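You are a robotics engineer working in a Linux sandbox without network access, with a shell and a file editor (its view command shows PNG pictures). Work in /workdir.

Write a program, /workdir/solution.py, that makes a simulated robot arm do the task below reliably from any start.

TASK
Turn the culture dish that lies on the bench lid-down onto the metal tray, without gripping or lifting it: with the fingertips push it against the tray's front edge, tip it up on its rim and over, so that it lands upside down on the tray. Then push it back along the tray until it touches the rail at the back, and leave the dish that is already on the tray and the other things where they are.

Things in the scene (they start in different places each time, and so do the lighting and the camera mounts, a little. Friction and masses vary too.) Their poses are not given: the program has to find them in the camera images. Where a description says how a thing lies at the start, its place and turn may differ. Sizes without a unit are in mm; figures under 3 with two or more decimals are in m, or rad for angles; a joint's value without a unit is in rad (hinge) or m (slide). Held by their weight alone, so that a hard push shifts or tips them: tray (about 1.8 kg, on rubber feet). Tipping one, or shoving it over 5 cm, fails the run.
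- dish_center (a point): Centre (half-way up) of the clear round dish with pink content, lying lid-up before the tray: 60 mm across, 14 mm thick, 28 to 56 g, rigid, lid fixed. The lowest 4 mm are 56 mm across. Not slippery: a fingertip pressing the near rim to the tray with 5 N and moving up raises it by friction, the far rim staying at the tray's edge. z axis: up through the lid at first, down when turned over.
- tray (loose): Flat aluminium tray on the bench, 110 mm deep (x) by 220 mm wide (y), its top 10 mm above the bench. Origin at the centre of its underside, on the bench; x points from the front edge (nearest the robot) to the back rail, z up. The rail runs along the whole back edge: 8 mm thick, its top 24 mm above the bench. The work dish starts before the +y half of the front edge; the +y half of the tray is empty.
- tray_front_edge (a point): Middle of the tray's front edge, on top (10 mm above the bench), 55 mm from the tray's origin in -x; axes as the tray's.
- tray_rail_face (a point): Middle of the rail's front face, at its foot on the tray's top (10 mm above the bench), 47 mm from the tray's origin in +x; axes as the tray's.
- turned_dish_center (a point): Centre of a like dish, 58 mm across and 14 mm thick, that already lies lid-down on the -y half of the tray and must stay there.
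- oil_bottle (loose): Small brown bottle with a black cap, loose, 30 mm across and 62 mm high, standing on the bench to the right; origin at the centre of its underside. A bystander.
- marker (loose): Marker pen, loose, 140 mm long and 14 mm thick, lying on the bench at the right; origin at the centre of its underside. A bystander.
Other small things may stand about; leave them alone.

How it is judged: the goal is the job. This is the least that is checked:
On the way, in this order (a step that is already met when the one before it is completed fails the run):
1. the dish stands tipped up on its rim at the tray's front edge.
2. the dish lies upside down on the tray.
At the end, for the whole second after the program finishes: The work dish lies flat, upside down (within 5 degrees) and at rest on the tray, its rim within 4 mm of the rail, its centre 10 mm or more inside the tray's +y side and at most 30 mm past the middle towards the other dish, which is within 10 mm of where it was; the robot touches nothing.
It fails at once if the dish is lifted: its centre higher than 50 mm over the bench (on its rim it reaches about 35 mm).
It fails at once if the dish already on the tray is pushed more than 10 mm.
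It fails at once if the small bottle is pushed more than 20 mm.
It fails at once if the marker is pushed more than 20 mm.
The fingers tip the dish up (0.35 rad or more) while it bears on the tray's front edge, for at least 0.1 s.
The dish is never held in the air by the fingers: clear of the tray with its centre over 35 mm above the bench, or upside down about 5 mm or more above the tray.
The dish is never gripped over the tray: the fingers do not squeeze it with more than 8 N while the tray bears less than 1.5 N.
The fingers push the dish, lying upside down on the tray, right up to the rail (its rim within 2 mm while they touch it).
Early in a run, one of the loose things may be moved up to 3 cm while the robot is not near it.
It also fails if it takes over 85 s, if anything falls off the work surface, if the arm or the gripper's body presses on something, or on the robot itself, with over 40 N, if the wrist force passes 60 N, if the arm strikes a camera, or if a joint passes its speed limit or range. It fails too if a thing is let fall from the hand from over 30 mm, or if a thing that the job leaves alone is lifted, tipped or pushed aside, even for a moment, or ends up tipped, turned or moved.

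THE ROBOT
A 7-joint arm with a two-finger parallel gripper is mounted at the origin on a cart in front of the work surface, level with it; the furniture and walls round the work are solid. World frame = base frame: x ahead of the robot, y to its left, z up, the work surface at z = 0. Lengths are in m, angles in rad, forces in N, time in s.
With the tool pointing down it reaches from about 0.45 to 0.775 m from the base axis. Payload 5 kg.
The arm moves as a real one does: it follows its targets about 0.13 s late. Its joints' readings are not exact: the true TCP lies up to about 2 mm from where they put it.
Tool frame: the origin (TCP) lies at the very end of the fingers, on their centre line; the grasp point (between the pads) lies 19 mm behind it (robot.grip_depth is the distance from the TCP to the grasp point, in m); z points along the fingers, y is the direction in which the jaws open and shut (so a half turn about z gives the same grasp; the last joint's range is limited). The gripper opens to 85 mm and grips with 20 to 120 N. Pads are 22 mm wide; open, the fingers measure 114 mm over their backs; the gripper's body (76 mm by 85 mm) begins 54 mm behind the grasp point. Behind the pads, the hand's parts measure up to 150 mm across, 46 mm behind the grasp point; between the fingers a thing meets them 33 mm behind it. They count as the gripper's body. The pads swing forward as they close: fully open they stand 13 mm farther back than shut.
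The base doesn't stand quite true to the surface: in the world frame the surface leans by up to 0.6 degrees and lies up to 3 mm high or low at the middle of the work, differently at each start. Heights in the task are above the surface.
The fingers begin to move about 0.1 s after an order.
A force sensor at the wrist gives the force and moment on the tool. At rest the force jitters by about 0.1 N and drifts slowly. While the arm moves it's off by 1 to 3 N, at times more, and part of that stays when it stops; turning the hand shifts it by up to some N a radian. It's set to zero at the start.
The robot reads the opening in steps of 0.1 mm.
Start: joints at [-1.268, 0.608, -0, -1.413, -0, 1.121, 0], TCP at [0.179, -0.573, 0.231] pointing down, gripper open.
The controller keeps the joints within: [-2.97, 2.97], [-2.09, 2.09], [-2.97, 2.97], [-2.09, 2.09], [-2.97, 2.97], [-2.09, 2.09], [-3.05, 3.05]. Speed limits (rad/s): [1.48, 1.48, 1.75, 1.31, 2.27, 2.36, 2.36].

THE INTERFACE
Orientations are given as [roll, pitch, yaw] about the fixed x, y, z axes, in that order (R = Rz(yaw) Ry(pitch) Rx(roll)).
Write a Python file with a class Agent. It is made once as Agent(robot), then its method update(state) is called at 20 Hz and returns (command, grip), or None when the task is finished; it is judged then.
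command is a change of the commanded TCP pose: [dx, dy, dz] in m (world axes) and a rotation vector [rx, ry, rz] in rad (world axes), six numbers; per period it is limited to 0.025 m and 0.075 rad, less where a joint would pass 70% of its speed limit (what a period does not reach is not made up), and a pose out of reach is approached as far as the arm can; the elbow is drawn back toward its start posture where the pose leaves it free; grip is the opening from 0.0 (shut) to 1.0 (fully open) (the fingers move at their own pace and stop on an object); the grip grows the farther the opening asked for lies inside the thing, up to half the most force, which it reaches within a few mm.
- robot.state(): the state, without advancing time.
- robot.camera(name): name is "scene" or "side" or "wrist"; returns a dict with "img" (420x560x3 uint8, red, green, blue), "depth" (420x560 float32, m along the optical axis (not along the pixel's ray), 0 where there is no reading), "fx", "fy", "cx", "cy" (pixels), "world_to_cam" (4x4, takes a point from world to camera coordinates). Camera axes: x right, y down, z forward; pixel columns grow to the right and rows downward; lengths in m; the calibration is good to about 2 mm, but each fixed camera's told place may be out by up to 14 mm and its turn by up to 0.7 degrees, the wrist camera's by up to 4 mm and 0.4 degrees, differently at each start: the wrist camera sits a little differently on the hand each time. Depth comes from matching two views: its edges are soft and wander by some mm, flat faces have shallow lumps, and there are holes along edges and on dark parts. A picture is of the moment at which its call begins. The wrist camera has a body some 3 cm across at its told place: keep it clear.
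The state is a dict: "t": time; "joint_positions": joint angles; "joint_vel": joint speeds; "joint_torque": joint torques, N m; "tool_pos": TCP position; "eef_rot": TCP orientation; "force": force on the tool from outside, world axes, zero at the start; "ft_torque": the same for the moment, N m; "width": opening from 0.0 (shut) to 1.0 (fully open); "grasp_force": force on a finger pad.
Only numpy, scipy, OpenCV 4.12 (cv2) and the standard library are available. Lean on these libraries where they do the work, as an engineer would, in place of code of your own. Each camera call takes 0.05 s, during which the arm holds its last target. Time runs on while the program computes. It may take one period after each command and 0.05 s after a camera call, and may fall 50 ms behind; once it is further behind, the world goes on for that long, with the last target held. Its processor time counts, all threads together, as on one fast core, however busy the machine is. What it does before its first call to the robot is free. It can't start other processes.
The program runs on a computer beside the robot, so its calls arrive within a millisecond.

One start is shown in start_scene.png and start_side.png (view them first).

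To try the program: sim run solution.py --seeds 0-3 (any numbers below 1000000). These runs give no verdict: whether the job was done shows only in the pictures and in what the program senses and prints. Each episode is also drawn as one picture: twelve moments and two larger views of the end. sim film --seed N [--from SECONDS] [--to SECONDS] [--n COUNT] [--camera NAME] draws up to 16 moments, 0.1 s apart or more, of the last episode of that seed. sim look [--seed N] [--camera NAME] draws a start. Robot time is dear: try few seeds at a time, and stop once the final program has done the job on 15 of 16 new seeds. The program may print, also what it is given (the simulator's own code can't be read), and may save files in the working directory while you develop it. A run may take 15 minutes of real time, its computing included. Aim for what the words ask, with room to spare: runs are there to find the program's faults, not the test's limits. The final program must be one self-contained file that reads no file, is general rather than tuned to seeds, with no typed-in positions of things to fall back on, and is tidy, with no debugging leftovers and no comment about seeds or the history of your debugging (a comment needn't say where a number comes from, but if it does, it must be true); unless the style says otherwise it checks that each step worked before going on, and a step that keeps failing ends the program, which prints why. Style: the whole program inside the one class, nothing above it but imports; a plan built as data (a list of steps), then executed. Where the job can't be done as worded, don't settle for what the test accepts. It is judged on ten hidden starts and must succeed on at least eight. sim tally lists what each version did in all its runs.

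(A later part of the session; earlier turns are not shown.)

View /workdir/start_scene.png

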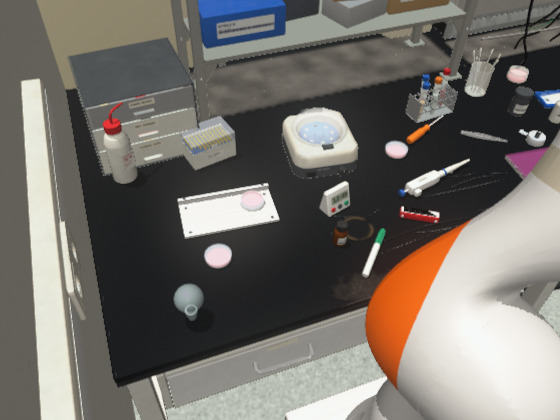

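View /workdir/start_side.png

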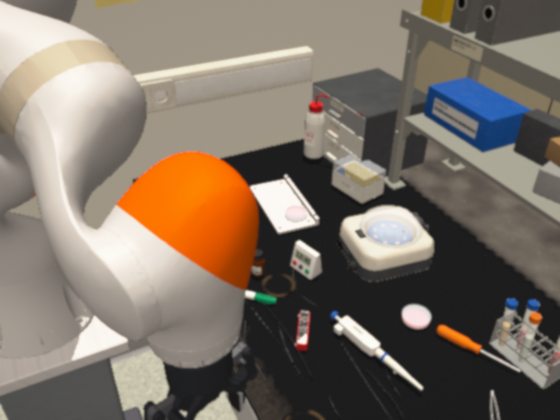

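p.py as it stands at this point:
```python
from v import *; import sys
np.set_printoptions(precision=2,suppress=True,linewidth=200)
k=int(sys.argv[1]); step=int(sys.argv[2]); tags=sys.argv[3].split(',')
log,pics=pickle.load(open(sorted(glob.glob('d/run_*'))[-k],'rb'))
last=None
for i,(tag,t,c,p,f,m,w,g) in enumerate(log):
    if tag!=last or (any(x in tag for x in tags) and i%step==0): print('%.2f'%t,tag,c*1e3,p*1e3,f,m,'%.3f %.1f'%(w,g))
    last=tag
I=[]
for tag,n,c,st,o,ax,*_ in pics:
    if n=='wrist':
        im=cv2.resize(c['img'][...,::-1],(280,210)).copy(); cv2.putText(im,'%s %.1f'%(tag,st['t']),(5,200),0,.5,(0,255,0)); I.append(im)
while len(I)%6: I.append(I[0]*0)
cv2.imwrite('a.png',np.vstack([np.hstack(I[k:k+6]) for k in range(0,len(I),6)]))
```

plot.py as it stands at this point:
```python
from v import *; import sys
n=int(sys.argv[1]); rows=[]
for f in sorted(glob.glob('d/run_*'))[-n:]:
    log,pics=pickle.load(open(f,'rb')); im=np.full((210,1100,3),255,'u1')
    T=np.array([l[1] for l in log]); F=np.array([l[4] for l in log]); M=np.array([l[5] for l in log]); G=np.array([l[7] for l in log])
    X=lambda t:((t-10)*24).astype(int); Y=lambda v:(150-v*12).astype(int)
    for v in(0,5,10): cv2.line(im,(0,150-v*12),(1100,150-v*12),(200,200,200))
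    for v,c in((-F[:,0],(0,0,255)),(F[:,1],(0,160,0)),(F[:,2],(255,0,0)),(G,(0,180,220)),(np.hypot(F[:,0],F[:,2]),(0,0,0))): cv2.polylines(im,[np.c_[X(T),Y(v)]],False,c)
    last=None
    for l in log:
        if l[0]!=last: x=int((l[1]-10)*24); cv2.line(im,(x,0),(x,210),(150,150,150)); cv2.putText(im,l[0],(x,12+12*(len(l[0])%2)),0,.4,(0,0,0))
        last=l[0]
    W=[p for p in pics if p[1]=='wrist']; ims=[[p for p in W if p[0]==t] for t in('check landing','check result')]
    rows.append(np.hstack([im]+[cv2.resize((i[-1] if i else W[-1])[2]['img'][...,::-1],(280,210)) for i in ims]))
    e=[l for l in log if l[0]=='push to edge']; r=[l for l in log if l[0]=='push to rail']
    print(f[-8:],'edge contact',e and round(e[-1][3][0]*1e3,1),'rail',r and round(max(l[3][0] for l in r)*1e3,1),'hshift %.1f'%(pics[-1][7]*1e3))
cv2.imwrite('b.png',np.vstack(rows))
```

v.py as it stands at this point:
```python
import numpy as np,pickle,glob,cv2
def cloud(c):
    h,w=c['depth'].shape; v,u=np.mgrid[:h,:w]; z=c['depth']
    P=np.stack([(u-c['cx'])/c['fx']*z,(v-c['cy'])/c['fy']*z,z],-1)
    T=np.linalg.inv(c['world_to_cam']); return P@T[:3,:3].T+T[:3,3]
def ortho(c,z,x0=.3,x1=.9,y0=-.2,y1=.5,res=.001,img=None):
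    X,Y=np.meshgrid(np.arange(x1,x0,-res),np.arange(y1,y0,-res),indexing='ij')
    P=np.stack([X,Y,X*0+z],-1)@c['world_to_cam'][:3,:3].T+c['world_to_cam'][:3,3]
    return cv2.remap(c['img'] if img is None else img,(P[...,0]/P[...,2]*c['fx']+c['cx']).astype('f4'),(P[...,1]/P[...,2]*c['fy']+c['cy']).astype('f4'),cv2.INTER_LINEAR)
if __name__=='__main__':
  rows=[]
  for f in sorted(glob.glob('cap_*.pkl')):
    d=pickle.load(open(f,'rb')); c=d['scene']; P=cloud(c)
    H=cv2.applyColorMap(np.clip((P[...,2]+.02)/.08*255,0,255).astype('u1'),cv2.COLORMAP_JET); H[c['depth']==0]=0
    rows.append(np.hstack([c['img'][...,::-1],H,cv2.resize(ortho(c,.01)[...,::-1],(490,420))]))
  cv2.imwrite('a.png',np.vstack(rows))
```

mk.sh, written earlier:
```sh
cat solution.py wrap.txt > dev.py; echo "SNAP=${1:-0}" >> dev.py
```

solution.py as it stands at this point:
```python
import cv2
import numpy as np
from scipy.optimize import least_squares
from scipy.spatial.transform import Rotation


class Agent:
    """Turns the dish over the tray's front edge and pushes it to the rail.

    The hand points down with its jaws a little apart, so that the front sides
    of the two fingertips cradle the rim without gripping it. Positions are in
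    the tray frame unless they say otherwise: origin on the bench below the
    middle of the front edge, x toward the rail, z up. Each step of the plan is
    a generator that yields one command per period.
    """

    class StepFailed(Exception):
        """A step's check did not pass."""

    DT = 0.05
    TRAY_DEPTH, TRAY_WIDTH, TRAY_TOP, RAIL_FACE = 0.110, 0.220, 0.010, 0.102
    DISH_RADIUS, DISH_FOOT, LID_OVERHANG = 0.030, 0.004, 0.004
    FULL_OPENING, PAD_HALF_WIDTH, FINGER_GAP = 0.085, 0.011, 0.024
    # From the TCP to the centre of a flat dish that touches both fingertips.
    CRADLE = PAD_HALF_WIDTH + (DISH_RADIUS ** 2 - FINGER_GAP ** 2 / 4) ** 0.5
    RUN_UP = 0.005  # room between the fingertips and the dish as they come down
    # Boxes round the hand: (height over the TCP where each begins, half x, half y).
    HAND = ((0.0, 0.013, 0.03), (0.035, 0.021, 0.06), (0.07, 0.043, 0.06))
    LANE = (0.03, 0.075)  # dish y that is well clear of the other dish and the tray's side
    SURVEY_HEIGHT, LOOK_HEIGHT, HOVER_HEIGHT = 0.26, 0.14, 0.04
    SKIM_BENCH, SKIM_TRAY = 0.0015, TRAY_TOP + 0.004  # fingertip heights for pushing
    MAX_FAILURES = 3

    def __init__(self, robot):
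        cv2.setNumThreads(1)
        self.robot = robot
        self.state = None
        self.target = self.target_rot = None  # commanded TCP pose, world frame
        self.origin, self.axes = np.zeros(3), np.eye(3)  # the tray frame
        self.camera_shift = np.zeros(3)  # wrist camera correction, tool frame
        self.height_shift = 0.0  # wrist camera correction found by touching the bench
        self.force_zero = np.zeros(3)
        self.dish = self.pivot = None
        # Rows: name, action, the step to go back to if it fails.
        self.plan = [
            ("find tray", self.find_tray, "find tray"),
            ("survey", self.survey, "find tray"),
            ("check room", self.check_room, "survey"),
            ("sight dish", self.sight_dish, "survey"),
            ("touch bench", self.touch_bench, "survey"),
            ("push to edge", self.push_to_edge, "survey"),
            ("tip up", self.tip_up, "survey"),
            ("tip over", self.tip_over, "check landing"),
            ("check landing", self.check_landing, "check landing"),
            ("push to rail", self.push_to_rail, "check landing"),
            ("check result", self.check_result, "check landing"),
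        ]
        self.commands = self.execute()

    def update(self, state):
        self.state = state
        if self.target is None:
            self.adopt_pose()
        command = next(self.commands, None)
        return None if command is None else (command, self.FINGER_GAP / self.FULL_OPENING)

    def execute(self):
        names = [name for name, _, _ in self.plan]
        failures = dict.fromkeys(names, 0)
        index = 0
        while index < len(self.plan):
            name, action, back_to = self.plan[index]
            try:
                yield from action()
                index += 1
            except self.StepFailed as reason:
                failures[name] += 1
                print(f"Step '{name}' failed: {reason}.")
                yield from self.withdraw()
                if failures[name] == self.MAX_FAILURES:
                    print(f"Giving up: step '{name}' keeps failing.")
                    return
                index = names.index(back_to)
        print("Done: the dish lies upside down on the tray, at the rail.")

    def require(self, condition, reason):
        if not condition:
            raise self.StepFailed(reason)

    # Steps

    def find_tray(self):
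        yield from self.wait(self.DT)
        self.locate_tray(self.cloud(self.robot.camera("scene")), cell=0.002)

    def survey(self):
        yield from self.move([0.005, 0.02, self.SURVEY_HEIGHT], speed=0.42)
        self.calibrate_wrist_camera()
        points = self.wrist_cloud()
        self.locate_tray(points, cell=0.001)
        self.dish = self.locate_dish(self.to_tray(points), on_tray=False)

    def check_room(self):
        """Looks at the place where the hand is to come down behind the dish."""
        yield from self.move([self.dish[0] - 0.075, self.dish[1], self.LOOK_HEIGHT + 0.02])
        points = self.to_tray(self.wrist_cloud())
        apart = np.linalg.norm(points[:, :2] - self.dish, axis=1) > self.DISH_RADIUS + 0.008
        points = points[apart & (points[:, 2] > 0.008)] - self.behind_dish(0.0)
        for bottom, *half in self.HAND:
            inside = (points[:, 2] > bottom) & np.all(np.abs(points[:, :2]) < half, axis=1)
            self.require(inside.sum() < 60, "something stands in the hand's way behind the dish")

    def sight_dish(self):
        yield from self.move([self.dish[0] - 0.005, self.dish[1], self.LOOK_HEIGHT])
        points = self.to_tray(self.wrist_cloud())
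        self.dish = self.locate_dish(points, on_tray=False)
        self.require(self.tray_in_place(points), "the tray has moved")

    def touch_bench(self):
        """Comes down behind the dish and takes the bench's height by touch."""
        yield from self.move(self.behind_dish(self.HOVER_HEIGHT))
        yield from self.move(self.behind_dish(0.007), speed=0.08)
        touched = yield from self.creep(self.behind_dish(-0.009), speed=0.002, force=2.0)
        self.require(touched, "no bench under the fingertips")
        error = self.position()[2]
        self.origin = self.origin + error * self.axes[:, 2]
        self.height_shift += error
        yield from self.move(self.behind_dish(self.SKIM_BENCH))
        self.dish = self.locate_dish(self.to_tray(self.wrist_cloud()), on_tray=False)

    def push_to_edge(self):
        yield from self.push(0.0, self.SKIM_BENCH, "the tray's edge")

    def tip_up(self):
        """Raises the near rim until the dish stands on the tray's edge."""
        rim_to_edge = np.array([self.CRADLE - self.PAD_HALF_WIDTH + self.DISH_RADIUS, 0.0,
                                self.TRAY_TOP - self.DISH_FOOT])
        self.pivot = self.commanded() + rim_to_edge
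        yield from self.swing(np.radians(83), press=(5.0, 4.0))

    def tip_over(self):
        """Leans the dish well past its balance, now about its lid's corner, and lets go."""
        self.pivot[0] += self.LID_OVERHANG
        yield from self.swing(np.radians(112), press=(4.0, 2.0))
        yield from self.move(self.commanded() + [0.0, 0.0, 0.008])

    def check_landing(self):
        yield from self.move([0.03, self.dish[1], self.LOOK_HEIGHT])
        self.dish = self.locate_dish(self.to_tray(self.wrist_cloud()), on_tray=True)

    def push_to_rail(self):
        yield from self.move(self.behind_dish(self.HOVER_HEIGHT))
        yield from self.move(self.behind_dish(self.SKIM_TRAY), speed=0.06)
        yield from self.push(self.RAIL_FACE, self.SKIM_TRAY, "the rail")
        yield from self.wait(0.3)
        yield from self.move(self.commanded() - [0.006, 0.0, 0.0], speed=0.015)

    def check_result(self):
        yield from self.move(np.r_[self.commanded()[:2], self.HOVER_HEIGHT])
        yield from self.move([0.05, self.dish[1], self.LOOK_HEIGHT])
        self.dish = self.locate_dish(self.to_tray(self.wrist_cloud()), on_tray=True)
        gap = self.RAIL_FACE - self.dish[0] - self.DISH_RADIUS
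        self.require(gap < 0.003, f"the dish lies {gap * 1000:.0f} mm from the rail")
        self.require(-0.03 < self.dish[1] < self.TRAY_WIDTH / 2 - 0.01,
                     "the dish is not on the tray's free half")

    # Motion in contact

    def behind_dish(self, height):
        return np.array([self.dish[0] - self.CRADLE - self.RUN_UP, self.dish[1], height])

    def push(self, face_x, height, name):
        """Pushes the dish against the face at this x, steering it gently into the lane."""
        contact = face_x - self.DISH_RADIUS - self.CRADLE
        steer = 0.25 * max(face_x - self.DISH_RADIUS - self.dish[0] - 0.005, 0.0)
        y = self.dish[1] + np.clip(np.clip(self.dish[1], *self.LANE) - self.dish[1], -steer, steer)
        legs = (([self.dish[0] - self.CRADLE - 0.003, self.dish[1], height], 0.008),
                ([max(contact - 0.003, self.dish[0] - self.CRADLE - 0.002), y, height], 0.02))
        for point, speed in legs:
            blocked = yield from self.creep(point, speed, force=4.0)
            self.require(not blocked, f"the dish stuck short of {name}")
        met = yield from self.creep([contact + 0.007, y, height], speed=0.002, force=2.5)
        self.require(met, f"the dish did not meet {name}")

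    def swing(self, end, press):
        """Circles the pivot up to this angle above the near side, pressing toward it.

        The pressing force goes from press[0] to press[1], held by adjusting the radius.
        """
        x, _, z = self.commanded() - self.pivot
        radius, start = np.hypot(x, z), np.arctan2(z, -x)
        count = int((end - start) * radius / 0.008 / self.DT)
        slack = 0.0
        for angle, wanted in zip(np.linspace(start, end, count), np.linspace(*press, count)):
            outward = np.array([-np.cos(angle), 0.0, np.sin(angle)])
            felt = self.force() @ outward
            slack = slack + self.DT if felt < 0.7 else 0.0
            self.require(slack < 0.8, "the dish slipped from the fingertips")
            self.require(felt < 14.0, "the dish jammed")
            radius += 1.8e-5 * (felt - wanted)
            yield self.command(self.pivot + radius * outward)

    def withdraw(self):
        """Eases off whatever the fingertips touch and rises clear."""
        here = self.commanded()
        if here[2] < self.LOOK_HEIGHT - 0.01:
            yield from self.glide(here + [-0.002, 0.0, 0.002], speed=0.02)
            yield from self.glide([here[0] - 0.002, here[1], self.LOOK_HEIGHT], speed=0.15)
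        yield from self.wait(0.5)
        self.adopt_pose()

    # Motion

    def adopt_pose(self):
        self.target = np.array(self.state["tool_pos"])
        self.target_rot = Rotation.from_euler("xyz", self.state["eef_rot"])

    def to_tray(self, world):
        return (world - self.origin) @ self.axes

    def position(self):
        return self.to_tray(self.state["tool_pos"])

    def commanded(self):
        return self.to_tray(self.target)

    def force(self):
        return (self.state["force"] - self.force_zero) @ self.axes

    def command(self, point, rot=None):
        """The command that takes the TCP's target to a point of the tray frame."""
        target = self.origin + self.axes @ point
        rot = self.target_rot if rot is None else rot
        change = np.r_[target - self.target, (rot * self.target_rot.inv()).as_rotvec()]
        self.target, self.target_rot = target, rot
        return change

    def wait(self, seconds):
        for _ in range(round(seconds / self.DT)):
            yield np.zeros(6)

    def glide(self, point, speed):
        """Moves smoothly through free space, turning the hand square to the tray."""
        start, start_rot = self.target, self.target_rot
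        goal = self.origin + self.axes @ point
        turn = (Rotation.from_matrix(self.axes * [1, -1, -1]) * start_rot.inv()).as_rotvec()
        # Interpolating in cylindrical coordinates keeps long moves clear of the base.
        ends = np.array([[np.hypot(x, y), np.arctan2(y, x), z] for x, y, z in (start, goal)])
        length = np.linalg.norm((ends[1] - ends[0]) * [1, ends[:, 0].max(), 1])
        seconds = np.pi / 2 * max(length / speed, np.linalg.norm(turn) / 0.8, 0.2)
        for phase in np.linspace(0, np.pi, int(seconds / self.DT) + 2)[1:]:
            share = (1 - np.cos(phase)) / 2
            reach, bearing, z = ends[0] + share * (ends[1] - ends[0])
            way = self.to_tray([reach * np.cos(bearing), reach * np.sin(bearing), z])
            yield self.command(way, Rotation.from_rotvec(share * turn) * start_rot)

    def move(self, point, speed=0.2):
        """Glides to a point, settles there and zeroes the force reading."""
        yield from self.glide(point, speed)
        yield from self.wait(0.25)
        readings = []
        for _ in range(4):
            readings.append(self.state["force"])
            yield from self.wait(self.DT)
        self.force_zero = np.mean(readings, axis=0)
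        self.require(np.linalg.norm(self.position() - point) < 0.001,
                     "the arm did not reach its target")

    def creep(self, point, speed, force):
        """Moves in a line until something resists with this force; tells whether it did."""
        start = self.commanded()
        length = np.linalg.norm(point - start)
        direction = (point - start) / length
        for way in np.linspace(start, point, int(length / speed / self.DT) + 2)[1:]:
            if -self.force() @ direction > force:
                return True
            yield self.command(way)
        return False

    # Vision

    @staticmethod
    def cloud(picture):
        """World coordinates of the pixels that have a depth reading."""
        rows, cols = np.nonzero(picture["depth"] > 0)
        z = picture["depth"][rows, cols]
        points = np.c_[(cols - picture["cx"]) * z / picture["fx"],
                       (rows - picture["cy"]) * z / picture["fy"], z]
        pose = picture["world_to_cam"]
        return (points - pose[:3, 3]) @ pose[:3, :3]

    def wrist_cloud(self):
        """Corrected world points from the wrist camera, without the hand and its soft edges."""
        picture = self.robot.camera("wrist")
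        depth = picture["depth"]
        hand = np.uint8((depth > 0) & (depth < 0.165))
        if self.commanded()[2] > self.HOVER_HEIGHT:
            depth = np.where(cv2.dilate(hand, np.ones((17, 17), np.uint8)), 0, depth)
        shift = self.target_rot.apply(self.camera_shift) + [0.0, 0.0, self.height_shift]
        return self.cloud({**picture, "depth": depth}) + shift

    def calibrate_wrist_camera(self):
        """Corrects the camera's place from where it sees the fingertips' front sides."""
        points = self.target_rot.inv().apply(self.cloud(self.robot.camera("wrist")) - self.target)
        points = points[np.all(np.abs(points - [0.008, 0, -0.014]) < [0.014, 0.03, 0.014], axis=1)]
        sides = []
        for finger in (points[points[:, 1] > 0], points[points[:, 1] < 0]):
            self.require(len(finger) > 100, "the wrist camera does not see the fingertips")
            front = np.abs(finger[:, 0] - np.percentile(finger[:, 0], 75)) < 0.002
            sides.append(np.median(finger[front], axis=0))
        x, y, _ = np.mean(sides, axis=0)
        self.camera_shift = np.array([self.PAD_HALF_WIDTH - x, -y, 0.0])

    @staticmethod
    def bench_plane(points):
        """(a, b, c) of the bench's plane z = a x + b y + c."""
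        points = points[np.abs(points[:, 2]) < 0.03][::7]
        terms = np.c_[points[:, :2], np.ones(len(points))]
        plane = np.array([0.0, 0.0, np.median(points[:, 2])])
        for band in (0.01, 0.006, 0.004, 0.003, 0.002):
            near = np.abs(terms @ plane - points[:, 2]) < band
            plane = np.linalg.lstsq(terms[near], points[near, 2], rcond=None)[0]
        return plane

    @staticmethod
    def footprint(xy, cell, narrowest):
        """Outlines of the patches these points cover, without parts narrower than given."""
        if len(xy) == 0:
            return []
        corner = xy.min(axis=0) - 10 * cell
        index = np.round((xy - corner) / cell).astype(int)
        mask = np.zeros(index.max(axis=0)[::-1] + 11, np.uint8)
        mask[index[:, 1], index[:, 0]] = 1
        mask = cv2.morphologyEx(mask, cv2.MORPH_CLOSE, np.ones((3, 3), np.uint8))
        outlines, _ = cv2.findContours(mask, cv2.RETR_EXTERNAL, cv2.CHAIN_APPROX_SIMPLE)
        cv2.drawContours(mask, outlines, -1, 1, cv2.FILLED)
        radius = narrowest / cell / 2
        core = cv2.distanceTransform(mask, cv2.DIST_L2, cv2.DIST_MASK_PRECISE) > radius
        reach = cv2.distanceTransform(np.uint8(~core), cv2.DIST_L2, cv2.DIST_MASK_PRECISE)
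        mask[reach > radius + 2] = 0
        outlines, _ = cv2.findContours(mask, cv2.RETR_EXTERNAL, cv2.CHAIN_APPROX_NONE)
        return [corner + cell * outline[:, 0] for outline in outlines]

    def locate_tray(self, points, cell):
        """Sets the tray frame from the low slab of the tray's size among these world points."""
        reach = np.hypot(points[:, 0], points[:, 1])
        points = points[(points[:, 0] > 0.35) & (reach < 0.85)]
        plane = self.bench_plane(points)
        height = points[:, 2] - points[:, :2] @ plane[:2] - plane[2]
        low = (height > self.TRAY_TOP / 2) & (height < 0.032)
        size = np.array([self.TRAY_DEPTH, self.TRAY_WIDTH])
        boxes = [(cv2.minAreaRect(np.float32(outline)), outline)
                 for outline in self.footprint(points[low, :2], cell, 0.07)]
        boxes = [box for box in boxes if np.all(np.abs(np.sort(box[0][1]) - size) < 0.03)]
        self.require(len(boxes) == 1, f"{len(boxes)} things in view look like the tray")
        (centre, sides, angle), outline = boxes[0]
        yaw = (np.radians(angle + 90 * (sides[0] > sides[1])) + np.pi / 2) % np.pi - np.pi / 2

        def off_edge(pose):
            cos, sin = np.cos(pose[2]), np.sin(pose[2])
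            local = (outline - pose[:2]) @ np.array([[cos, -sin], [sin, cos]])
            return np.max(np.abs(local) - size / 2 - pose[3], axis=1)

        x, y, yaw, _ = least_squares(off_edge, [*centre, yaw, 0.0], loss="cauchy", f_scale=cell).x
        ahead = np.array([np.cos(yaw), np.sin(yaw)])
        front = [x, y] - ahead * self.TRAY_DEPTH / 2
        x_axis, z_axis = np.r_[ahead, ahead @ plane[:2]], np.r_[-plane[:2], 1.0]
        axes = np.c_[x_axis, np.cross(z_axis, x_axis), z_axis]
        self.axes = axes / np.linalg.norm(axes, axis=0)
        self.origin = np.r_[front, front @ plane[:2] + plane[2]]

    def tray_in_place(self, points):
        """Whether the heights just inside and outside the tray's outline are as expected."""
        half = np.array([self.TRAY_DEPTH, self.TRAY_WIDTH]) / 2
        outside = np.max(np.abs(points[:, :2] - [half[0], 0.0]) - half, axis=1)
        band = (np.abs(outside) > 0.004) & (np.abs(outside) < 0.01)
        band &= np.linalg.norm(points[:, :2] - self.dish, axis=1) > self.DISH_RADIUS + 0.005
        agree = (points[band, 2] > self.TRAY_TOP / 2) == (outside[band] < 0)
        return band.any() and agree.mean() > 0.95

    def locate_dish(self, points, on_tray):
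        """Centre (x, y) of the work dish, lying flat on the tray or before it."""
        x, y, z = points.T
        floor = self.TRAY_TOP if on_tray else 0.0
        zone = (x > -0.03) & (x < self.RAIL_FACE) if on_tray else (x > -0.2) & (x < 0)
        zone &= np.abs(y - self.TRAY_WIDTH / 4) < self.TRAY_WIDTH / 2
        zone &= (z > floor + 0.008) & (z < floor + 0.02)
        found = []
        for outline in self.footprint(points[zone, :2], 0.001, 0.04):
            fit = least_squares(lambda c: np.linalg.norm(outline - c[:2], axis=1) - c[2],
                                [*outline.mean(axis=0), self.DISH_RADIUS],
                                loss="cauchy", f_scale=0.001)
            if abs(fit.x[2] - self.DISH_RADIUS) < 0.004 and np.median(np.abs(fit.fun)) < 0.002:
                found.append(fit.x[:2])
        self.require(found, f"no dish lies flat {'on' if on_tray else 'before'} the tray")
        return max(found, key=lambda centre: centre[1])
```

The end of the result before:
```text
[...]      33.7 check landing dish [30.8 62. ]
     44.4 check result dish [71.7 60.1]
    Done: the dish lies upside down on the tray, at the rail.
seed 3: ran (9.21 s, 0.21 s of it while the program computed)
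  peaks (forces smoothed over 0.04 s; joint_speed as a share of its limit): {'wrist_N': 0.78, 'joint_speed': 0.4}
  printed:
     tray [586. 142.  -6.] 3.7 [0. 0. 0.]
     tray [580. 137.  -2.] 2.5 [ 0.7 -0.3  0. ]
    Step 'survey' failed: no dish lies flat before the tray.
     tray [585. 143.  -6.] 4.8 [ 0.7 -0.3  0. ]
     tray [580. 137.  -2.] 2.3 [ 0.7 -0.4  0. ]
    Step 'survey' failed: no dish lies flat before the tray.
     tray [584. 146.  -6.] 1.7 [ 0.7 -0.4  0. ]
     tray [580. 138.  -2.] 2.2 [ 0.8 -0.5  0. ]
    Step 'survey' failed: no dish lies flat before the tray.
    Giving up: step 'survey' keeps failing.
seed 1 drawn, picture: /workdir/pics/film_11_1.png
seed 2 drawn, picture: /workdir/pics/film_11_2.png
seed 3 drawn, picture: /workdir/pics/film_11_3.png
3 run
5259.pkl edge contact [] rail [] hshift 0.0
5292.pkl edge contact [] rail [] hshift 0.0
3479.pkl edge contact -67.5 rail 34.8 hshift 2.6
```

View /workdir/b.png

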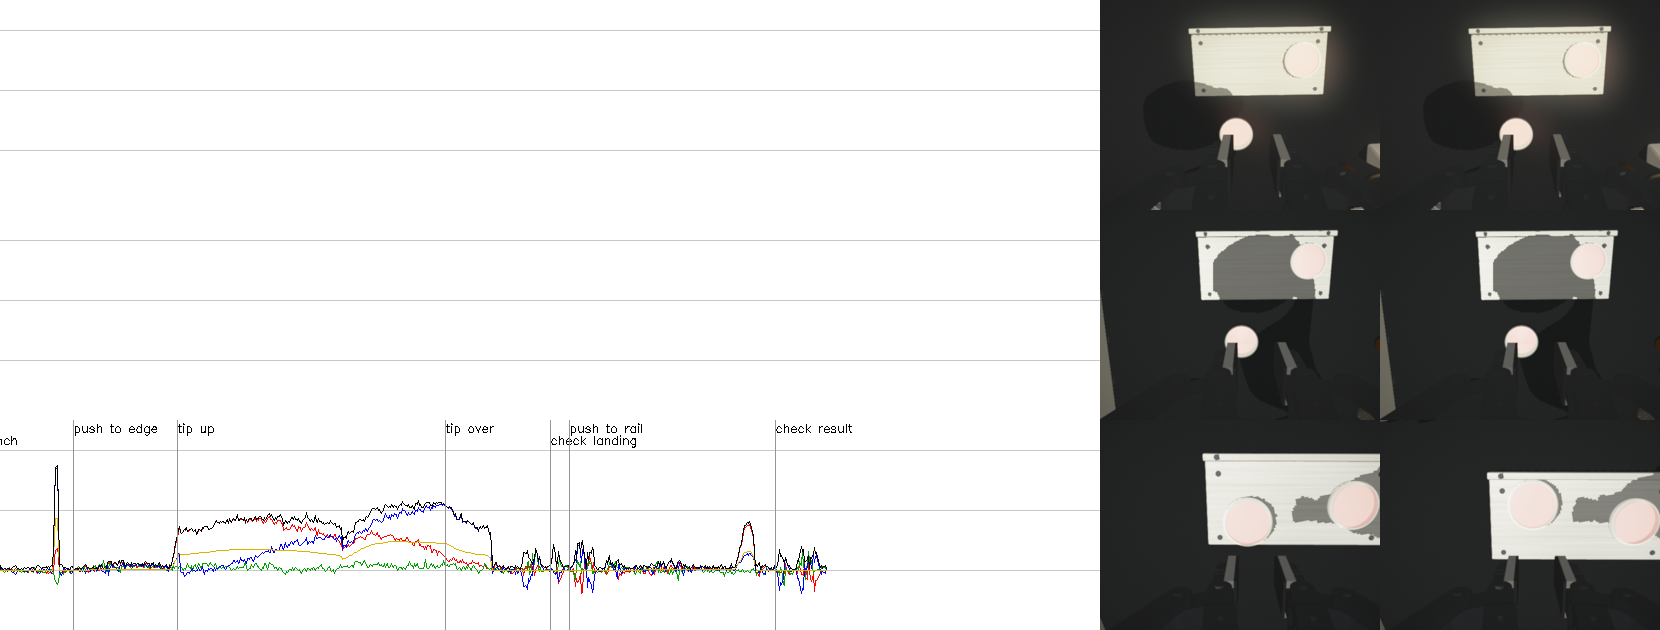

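```bash
cd /workdir; sim film --seed 2 --from 29.7 --to 30.8 --n 12 --camera wrist; cp $(ls -t pics/part* | head -1) a.png; python3 p.py 1 2 "tip over" | grep "tip over"|head -30; cp $(ls -t pics/part* | head -1) a.png
```

View /workdir/a.png

```text
picture: /workdir/pics/part_2_2.png
28.58 tip over [-16.49  57.84  64.06] [-17.38  57.93  64.04] [-1.07  0.38  5.25] [0.05 0.2  0.01] 0.282 2.2
28.68 tip over [-15.69  57.84  64.26] [-16.68  57.95  64.2 ] [-0.74  0.33  5.16] [0.05 0.18 0.01] 0.282 2.1
28.78 tip over [-14.9   57.84  64.44] [-16.12  57.91  64.34] [-0.88  0.44  5.11] [0.04 0.17 0.  ] 0.282 2.0
28.88 tip over [-14.09  57.84  64.61] [-15.39  57.89  64.48] [-1.02  0.57  4.7 ] [0.04 0.15 0.  ] 0.282 1.9
28.98 tip over [-13.28  57.84  64.75] [-14.62  57.93  64.65] [-0.77  0.54  4.67] [ 0.04  0.13 -0.  ] 0.282 1.8
29.08 tip over [-12.47  57.84  64.88] [-13.78  57.91  64.84] [-0.6   0.03  4.19] [0.04 0.12 0.01] 0.282 1.7
29.18 tip over [-11.66  57.84  64.99] [-13.    57.92  64.95] [-0.83  0.13  4.46] [0.04 0.1  0.01] 0.282 1.6
29.28 tip over [-10.84  57.84  65.1 ] [-12.17  57.9   65.08] [-0.85  0.23  3.95] [0.03 0.08 0.  ] 0.282 1.6
29.38 tip over [-10.03  57.84  65.18] [-11.36  57.9   65.18] [-0.57  0.08  3.96] [ 0.03  0.07 -0.01] 0.282 1.5
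29.48 tip over [-9.21 57.84 65.26] [-10.54  57.92  65.27] [-0.39  0.13  4.11] [ 0.03  0.05 -0.  ] 0.282 1.5
29.58 tip over [-8.39 57.84 65.32] [-9.72 57.87 65.34] [-0.58  0.17  3.92] [ 0.03  0.04 -0.  ] 0.282 1.4
29.68 tip over [-7.57 57.84 65.37] [-8.89 57.89 65.45] [-0.79  0.32  3.78] [ 0.03  0.03 -0.  ] 0.282 1.4
29.78 tip over [-6.75 57.84 65.4 ] [-8.05 57.89 65.49] [-0.63  0.31  3.61] [ 0.02  0.01 -0.01] 0.282 1.3
29.88 tip over [-5.92 57.84 65.42] [-7.25 57.88 65.52] [-0.55 -0.04  3.48] [ 0.03 -0.   -0.01] 0.282 1.3
29.98 tip over [-5.1  57.84 65.42] [-6.39 57.88 65.58] [-0.32 -0.17  3.52] [ 0.03 -0.01  0.  ] 0.282 1.3
30.08 tip over [-4.28 57.84 65.42] [-5.62 57.95 65.58] [-0.36 -0.06  3.47] [ 0.03 -0.03  0.01] 0.282 1.3
30.18 tip over [-3.46 57.84 65.4 ] [-4.76 57.91 65.58] [-0.43  0.57  3.49] [ 0.03 -0.03 -0.  ] 0.282 1.3
30.28 tip over [-2.63 57.84 65.38] [-3.92 57.86 65.55] [-0.11  0.37  3.56] [ 0.02 -0.04 -0.01] 0.282 1.2
30.38 tip over [-1.81 57.84 65.34] [-3.09 57.88 65.58] [-0.05  0.03  2.93] [-0.   -0.05 -0.  ] 0.282 1.1
30.48 tip over [-0.99 57.84 65.26] [-2.29 57.88 65.51] [-0.16  0.05  1.91] [ 0.   -0.03 -0.01] 0.282 0.4
30.58 tip over [-0.18 57.84 65.07] [-1.59 57.87 65.34] [ 0.16  0.18 -0.15] [-0. -0.  0.] 0.282 0.0
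30.68 tip over [ 0.62 57.84 64.89] [-0.79 57.82 65.2 ] [-0.54  0.03  0.25] [-0.01 -0.01 -0.01] 0.282 0.0
30.78 tip over [ 1.42 57.84 64.69] [ 0.07 57.81 65.04] [-0.29  0.04  0.01] [-0.01  0.   -0.01] 0.282 0.0
30.88 tip over [ 2.22 57.84 64.48] [ 0.83 57.83 64.85] [-0.01  0.06 -0.19] [-0.01 -0.   -0.  ] 0.282 0.0
30.98 tip over [ 3.02 57.84 64.27] [ 1.65 57.83 64.63] [-0.32 -0.26  0.17] [-0.01 -0.01 -0.01] 0.282 0.0
31.08 tip over [ 3.8  57.84 64.04] [ 2.43 57.82 64.41] [-0.11  0.03  0.05] [-0.01 -0.   -0.  ] 0.282 0.0
31.18 tip over [ 4.59 57.84 63.8 ] [ 3.22 57.81 64.17] [-0.26 -0.2  -0.12] [-0.01 -0.   -0.  ] 0.282 0.0
31.28 tip over [ 4.88 57.84 63.78] [ 4.02 57.78 63.97] [-0.05  0.06 -0.3 ] [-0.01 -0.01 -0.01] 0.282 0.0
31.38 tip over [ 4.2  57.84 64.46] [ 4.65 57.81 63.78] [0.19 0.08 0.05] [-0.   -0.01  0.  ] 0.282 0.0
31.48 tip over [ 3.35 57.84 65.31] [ 4.47 57.88 64.06] [-0.06  0.29 -0.37] [-0.01 -0.01  0.  ] 0.282 0.0
```

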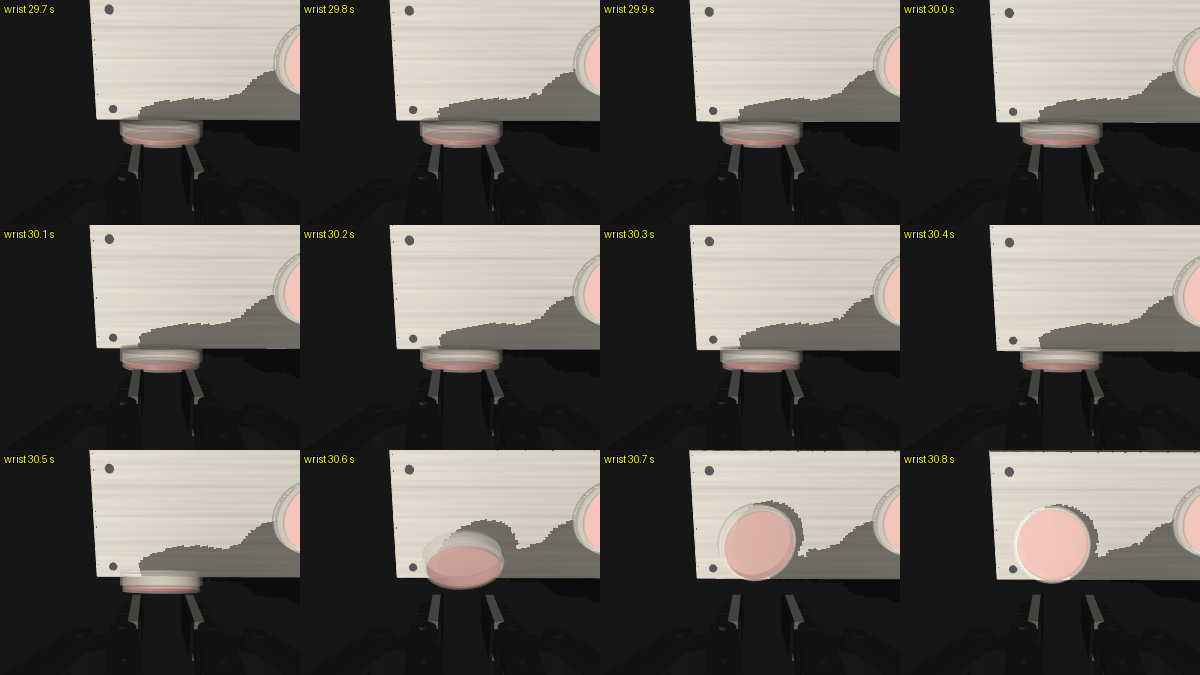

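```bash
cd /workdir; python3 - <<'E'
s=open('solution.py').read()
def rep(a,b):
    global s
    assert s.count(a)==1,a
    s=s.replace(a,b)
rep('''            ("check room", self.check_room, "survey"),
            ("sight dish", self.sight_dish, "survey"),
''','''            ("find dish", self.find_dish, "survey"),
            ("check room", self.check_room, "survey"),
            ("check unmoved", self.check_unmoved, "survey"),
''')
rep('''        points = self.wrist_cloud()
        self.locate_tray(points, cell=0.001)
        self.dish = self.locate_dish(self.to_tray(points), on_tray=False)
''','''        self.locate_tray(self.wrist_cloud(), cell=0.001)

    def find_dish(self):
        yield from self.move([-0.095, self.TRAY_WIDTH / 4, self.LOOK_HEIGHT + 0.06])
        self.dish = self.locate_dish(self.to_tray(self.wrist_cloud()), on_tray=False)
''')
rep('''    def sight_dish(self):
        yield from self.move([self.dish[0] - 0.005, self.dish[1], self.LOOK_HEIGHT])
        points = self.to_tray(self.wrist_cloud())
        self.dish = self.locate_dish(points, on_tray=False)
''','''    def check_unmoved(self):
        """A last look at both dish and tray before the hand comes down."""
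        yield from self.move([self.dish[0] - 0.005, self.dish[1], self.LOOK_HEIGHT])
        points = self.to_tray(self.wrist_cloud())
        before, self.dish = self.dish, self.locate_dish(points, on_tray=False)
        self.require(np.linalg.norm(self.dish - before) < 0.006, "the dish has moved")
''')
rep('''        yield from self.swing(np.radians(83), press=(5.0, 4.0))
''','''        for end, press in ((55, (5.0, 5.0)), (83, (4.5, 2.0))):
            touching = yield from self.swing(np.radians(end), press)
            self.require(touching, "the dish slipped from the fingertips")
''')
rep('''        """Leans the dish well past its balance, now about its lid's corner, and lets go."""''',
'''        """Leans the dish on, now about its lid's corner, until it topples onto the tray."""''')
rep("press=(4.0, 2.0))","press=(2.0, 1.5))")
rep('''held by adjusting the radius.
''','''held by adjusting the radius.
        Tells whether the fingertips stayed on the dish; stops soon after they lose it.
''')
rep('''            self.require(slack < 0.8, "the dish slipped from the fingertips")
''','''            if slack > 1.0:
                return False
''')
rep('''            yield self.command(self.pivot + radius * outward)
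''','''            yield self.command(self.pivot + radius * outward)
        return True
''')
rep("np.linspace(start, end, count), np.linspace(*press, count)","np.linspace(start, end, count + 1)[1:], np.linspace(*press, count)")
open('solution.py','w').write(s)
E
sh mk.sh 0; sim run dev.py --seeds 1,3,12,102; python3 plot.py 4
```

View /workdir/b.png

```text
seed 1: ran (47.15 s)
  peaks (forces smoothed over 0.04 s; joint_speed as a share of its limit): {'wrist_N': 7.17, 'joint_speed': 0.5}
  printed:
     tray [638. 130.  -9.] 11.8 [0. 0. 0.]
     tray [628. 126.  -2.] 12.6 [2.6 2.2 0. ]
     5.8 find dish dish [-72.1  40.4]
     8.0 check unmoved dish [-71.8  40.5]
     14.2 touch bench dish [-71.3  40.6]
     34.6 check landing dish [28.  41.8]
     45.8 check result dish [71.6 41.8]
    Done: the dish lies upside down on the tray, at the rail.
seed 3: ran (49.05 s)
  peaks (forces smoothed over 0.04 s; joint_speed as a share of its limit): {'wrist_N': 7.77, 'joint_speed': 0.42}
  printed:
     tray [586. 142.  -6.] 3.7 [0. 0. 0.]
     tray [580. 137.  -2.] 2.4 [ 0.7 -0.4  0. ]
     5.7 find dish dish [-78.   41.9]
     7.8 check unmoved dish [-78.1  42. ]
     15.0 touch bench dish [-77.4  41.7]
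     36.6 check landing dish [31.2 33.1]
     47.7 check result dish [72.3 33.1]
    Done: the dish lies upside down on the tray, at the rail.
seed 12: ran (49.3 s, 0.05 s of it while the program computed)
  peaks (forces smoothed over 0.04 s; joint_speed as a share of its limit): {'wrist_N': 7.85, 'joint_speed': 0.41}
  printed:
     tray [580. 205.  -1.] -8.9 [0. 0. 0.]
     tray [577. 208.   2.] -9.4 [-0.5 -0.2  0. ]
     6.0 find dish dish [-70.9  31.1]
     8.2 check unmoved dish [-71.   31.4]
     16.1 touch bench dish [-70.3  30.8]
     36.9 check landing dish [28.9 20.5]
     48.0 check result dish [71.5 29.2]
    Done: the dish lies upside down on the tray, at the rail.
seed 102: ran (44.3 s)
  peaks (forces smoothed over 0.04 s; joint_speed as a share of its limit): {'wrist_N': 6.9, 'joint_speed': 0.41}
  printed:
     tray [554. 163. -12.] -4.0 [0. 0. 0.]
     tray [553. 161.  -5.] -5.8 [-1.   0.4  0. ]
     5.7 find dish dish [-60.3  43.4]
     7.8 check unmoved dish [-60.9  43.8]
     12.7 touch bench dish [-60.3  44.6]
     32.5 check landing dish [34.  41.9]
     43.0 check result dish [71.6 40.6]
    Done: the dish lies upside down on the tray, at the rail.
seed 1 drawn, picture: /workdir/pics/film_15_1.png
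seed 3 drawn, picture: /workdir/pics/film_15_3.png
seed 12 drawn, picture: /workdir/pics/film_15_12.png
seed 102 drawn, picture: /workdir/pics/film_15_102.png
4 run
2049.pkl edge contact -67.3 rail 34.8 hshift 3.9
3095.pkl edge contact -67.4 rail 35.0 hshift -2.2
3476.pkl edge contact -67.1 rail 35.3 hshift 1.3
3575.pkl edge contact -66.7 rail 35.5 hshift -0.6
```

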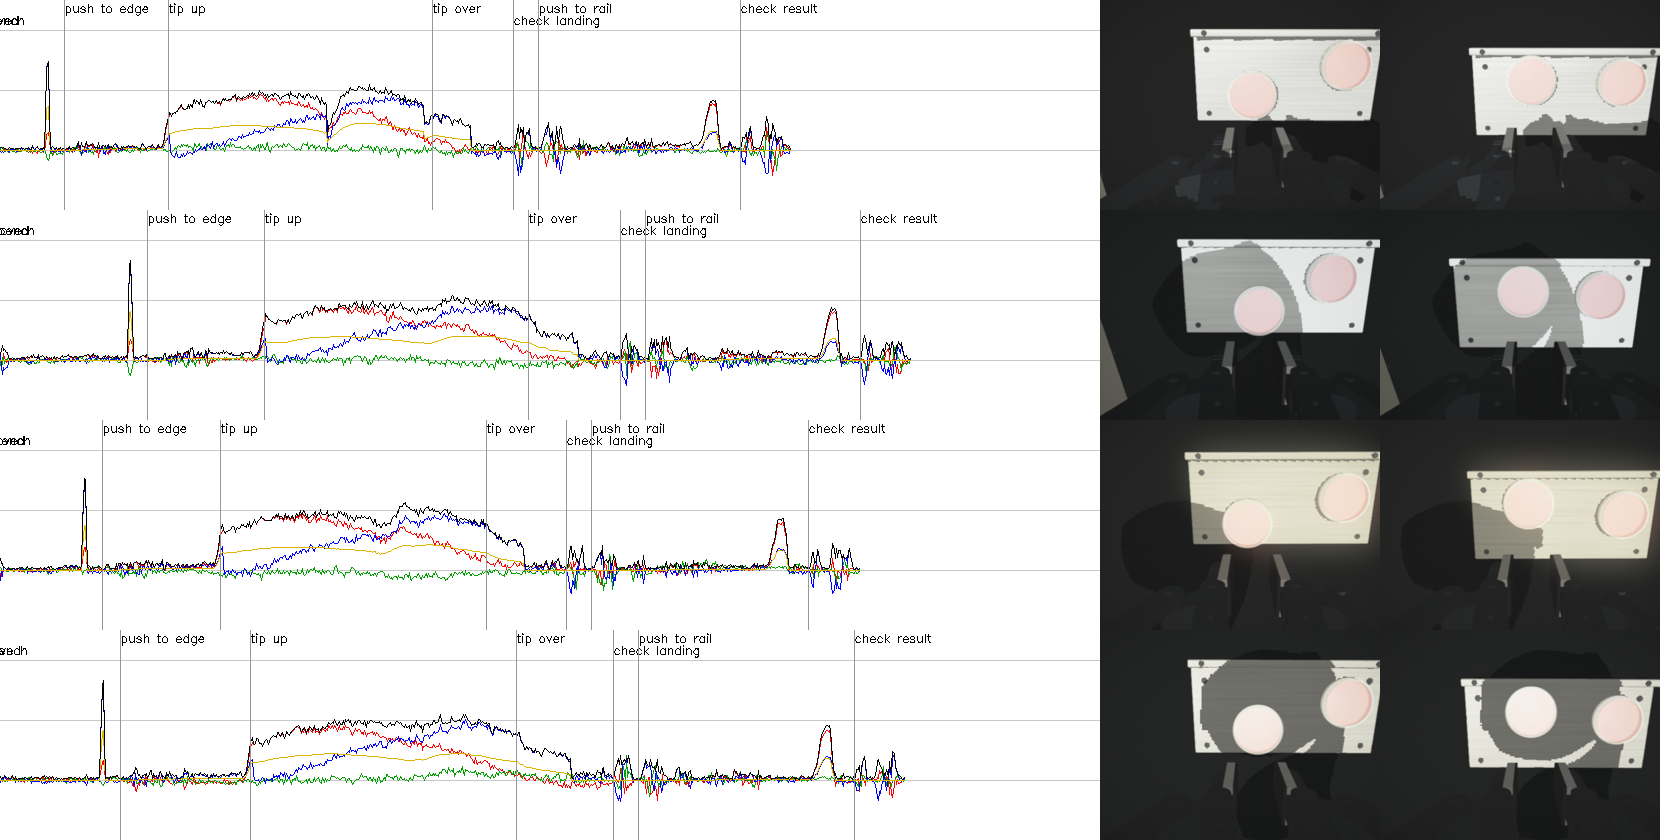

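```bash
cd /workdir; sim tally | tail -3; cat > c.py <<'E'
from v import *
from scipy.spatial.transform import Rotation as Rot
from solution import Agent
np.set_printoptions(precision=0,suppress=True)
for f in sorted(glob.glob('d/run_*'))[-4:]:
    log,pics=pickle.load(open(f,'rb'))
    tag,n,c,st,o,ax,cs,hs=[p for p in pics if p[0]=='check room'][0]
    a=Agent(type('R',(),{'camera':lambda s,n:c})()); a.origin,a.axes,a.camera_shift=o,ax,cs; a.state=st; a.adopt_pose()
    P=a.to_tray(a.wrist_cloud()); dish=a.commanded()[:2]+[.075,0]; a.dish=dish
    P=P[(np.linalg.norm(P[:,:2]-dish,axis=1)>.038)&(P[:,2]>.008)]-a.behind_dish(0)
    out=[]
    for b,*h in a.HAND:
        d=np.sort(np.max(np.abs(P[P[:,2]>b,:2])-h,axis=1)); out.append((int((d<0).sum()), round(d[60]*1e3) if len(d)>60 else None))
    S=Agent.cloud(pics[0][2]); T=S[(S[:,2]>.11)&(S[:,0]>.6)&(S[:,0]<.95)&(S[:,1]>.05)&(S[:,1]<.42)]
    print(out,'tall things: nearest x',np.sort(T[:,0])[15].round(3), 'closest to camera at (.74,.29,.155):',np.sort(np.linalg.norm(T-[.74,.29,.155],axis=1))[10].round(3),'to wrist axis (.675,.29)',np.sort(np.linalg.norm(T[:,:2]-[.675,.29],axis=1))[10].round(3))
    if f==sorted(glob.glob('d/run_*'))[-4]: cv2.imwrite('a.png',np.hstack([c['img'][...,::-1],[p for p in pics if p[0]=='touch bench'][0][2]['img'][...,::-1]]))
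E
python3 c.py
```

View /workdir/a.png

```text
version 6, dev.py: 3 runs, on seeds 1-3; peak wrist force 9 N, highest fall 7 mm, largest shift of a thing to be left alone 0 mm
version 7, dev.py: 4 runs, on seeds 1,3,12,102; peak wrist force 8 N, highest fall 10 mm, largest shift of a thing to be left alone 0 mm
The program as it stands hasn't run.
[(0, 31), (0, 23), (0, 1)] tall things: nearest x 0.814 closest to camera at (.74,.29,.155): 0.089 to wrist axis (.675,.29) 0.142
[(0, 42), (0, 34), (0, 12)] tall things: nearest x 0.816 closest to camera at (.74,.29,.155): 0.087 to wrist axis (.675,.29) 0.145
[(0, 89), (0, 61), (0, 59)] tall things: nearest x 0.825 closest to camera at (.74,.29,.155): 0.097 to wrist axis (.675,.29) 0.153
[(0, 39), (0, 21), (0, 10)] tall things: nearest x 0.814 closest to camera at (.74,.29,.155): 0.09 to wrist axis (.675,.29) 0.143
```

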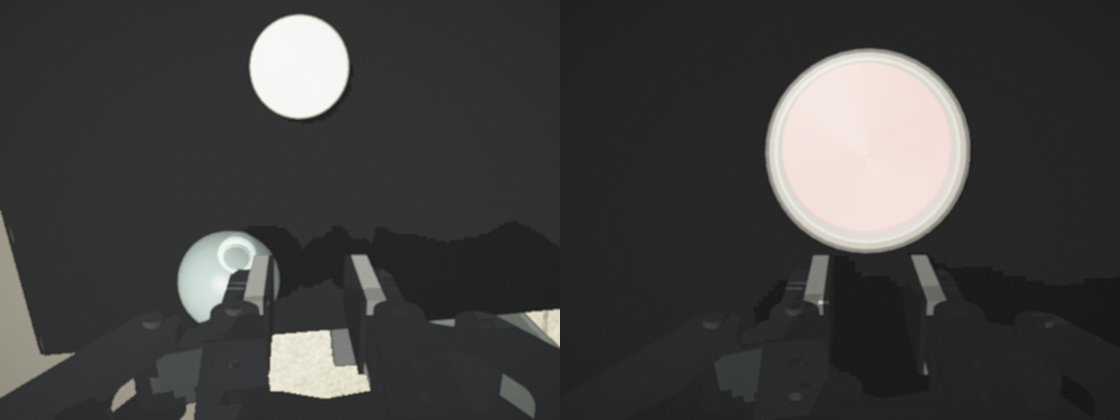

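```bash
cd /workdir; python3 - <<'E'
s=open('solution.py').read()
def rep(a,b):
    global s
    assert s.count(a)==1,a
    s=s.replace(a,b)
rep('("check room", self.check_room, "survey")','("make room", self.make_room, "survey")')
a=s.index('    def check_room'); b=s.index('    def check_unmoved')
s=s[:a]+'''    def make_room(self):
        """If the upright hand has little room behind the dish, nudges it on with a leaning hand."""
        yield from self.move([self.dish[0] - 0.025, self.dish[1], self.LOOK_HEIGHT + 0.03],
                             lean=self.LEAN)
        points = self.to_tray(self.wrist_cloud(hide_hand=True))
        apart = np.linalg.norm(points[:, :2] - self.dish, axis=1) > self.DISH_RADIUS + 0.008
        obstacles = points[apart & (points[:, 2] > 0.008)]
        if self.hand_fits(obstacles, self.behind_dish(0.0), lean=0.0, margin=0.01):
            return
        blocked = "something stands in the hand's way behind the dish"
        start = self.behind_dish(0.008 + self.PAD_HALF_WIDTH * np.sin(self.LEAN))
        self.require(self.hand_fits(obstacles, start, self.LEAN, margin=0.002), blocked)
        self.dish = np.array([max(self.dish[0], -self.DISH_RADIUS - 0.008), self.dish[1]])
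        end = np.array([self.dish[0] - self.CRADLE, *start[1:]])
        rise = np.array([0.0, 0.0, self.HOVER_HEIGHT])
        yield from self.move(start + rise, lean=self.LEAN)
        yield from self.move(start, speed=0.06, lean=self.LEAN)
        stuck = yield from self.creep(end, speed=0.02, force=4.0)
        self.require(not stuck, "the dish would not slide")
        yield from self.wait(0.2)
        yield from self.glide(end + rise - [0.003, 0.0, 0.0], speed=0.1, lean=self.LEAN)
        self.require(self.hand_fits(obstacles, self.behind_dish(0.0), lean=0.0, margin=0.002),
                     blocked)

'''+s[b:]
rep('''    HAND = ((0.0, 0.013, 0.03), (0.035, 0.021, 0.06), (0.07, 0.043, 0.06))
''','''    HAND = ((0.0, 0.012, 0.03), (0.035, 0.02, 0.06), (0.07, 0.043, 0.06))
    LEAN = 0.35  # tilt of the hand's top toward the tray, away from things behind the dish
''')
rep("LANE = (0.03, 0.075)","LANE = (0.04, 0.07)")
rep("self.behind_dish(0.007), speed=0.08","self.behind_dish(0.008), speed=0.08")
rep('''    def push(self, face_x''','''    def hand_fits(self, obstacles, tcp, lean, margin):
        """Whether the hand at this place is clear of all but a few stray depth readings."""
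        points = Rotation.from_euler("y", -lean).apply(obstacles - tcp)
        inside = np.zeros(len(points), bool)
        for bottom, *half in self.HAND:
            inside |= (points[:, 2] > bottom) & np.all(np.abs(points[:, :2]) - half < margin, axis=1)
        return inside.sum() < 60

    def push(self, face_x''')
rep('''    def glide(self, point, speed):
        """Moves smoothly through free space, turning the hand square to the tray."""''','''    def glide(self, point, speed, lean):
        """Moves smoothly through free space, turning the hand square to the tray."""
        self.lean = lean''')
rep('''        turn = (Rotation.from_matrix(self.axes * [1, -1, -1]) * start_rot.inv()).as_rotvec()
''','''        goal_rot = Rotation.from_matrix(self.axes) * Rotation.from_euler("xy", [np.pi, lean])
        turn = (goal_rot * start_rot.inv()).as_rotvec()
''')
rep("def move(self, point, speed=0.2):","def move(self, point, speed=0.2, lean=0.0):")
rep("yield from self.glide(point, speed)\n","yield from self.glide(point, speed, lean)\n")
rep("0.002], speed=0.02)","0.002], 0.02, self.lean)")
rep("self.LOOK_HEIGHT], speed=0.15)","self.LOOK_HEIGHT], 0.15, self.lean)")
rep("        self.force_zero = np.zeros(3)\n","        self.force_zero = np.zeros(3)\n        self.lean = 0.0\n")
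a=s.index('    def wrist_cloud'); b=s.index('        shift = self.target_rot.apply')
s=s[:a]+'''    def wrist_cloud(self, hide_hand=False):
        """Corrected world points from the wrist camera, if asked without the hand's soft edges."""
        picture = self.robot.camera("wrist")
        depth = picture["depth"]
        if hide_hand:
            hand = np.uint8((depth > 0) & (depth < 0.165))
            depth = np.where(cv2.dilate(hand, np.ones((17, 17), np.uint8)), 0, depth)
'''+s[b:]
rep("    # Motion in contact\n","    # Pushing and tipping\n")
open('solution.py','w').write(s)
w=open('wrap.txt').read()
w=w.replace("    def update(s,st):","""    def hand_fits(s,o,tcp,lean,margin):
        print(' room lean',lean,max([m for m in range(-30,60) if Base.hand_fits(s,o,tcp,lean,m/1e3)],default=-99),'mm') if ROOM else 0
        return super().hand_fits(o,tcp,lean,margin)
    def update(s,st):""")+"ROOM=1\n"
w=w.replace("range(-30,60)","range(-20,31,2)")
open('wrap.txt','w').write(w)
E
for s in $(seq 160 299); do f=$(sim look --seed $s --camera scene | awk '{print $2}'); mv $f L/$s.png; done
python3 - <<'E'
import cv2,numpy as np
R=[]
for s in range(100,300):
    i=cv2.imread(f'L/{s}.png')[160:350,110:300]; g=cv2.GaussianBlur(i.min(2),(3,3),0)
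    m=cv2.morphologyEx((g>85).astype('u1'),cv2.MORPH_OPEN,np.ones((7,7)))
    n,l,st,c=cv2.connectedComponentsWithStats(m)
    k=[j for j in range(1,n) if 250<st[j,4]<1100 and c[j,1]>55 and 15<st[j,2]<40]
    if len(k)<2: continue
    k=sorted(k,key=lambda j:c[j,1])[-2:]; d=c[k[1]]-c[k[0]]
    R.append((round(float(np.hypot(d[0],d[1]*1.25)),1),s,np.round(d).tolist()))
print(len(R),sorted(R)[:12])
E
```

```text
195 [(38.0, 172, [9.0, 29.0]), (42.6, 180, [-1.0, 34.0]), (45.1, 102, [-14.0, 34.0]), (45.4, 285, [9.0, 36.0]), (46.2, 128, [3.0, 37.0]), (47.5, 116, [-7.0, 38.0]), (48.8, 110, [-8.0, 39.0]), (49.2, 241, [-11.0, 38.0]), (50.2, 198, [3.0, 40.0]), (51.2, 173, [-18.0, 39.0]), (51.8, 141, [22.0, 38.0]), (52.5, 238, [-8.0, 42.0])]
```

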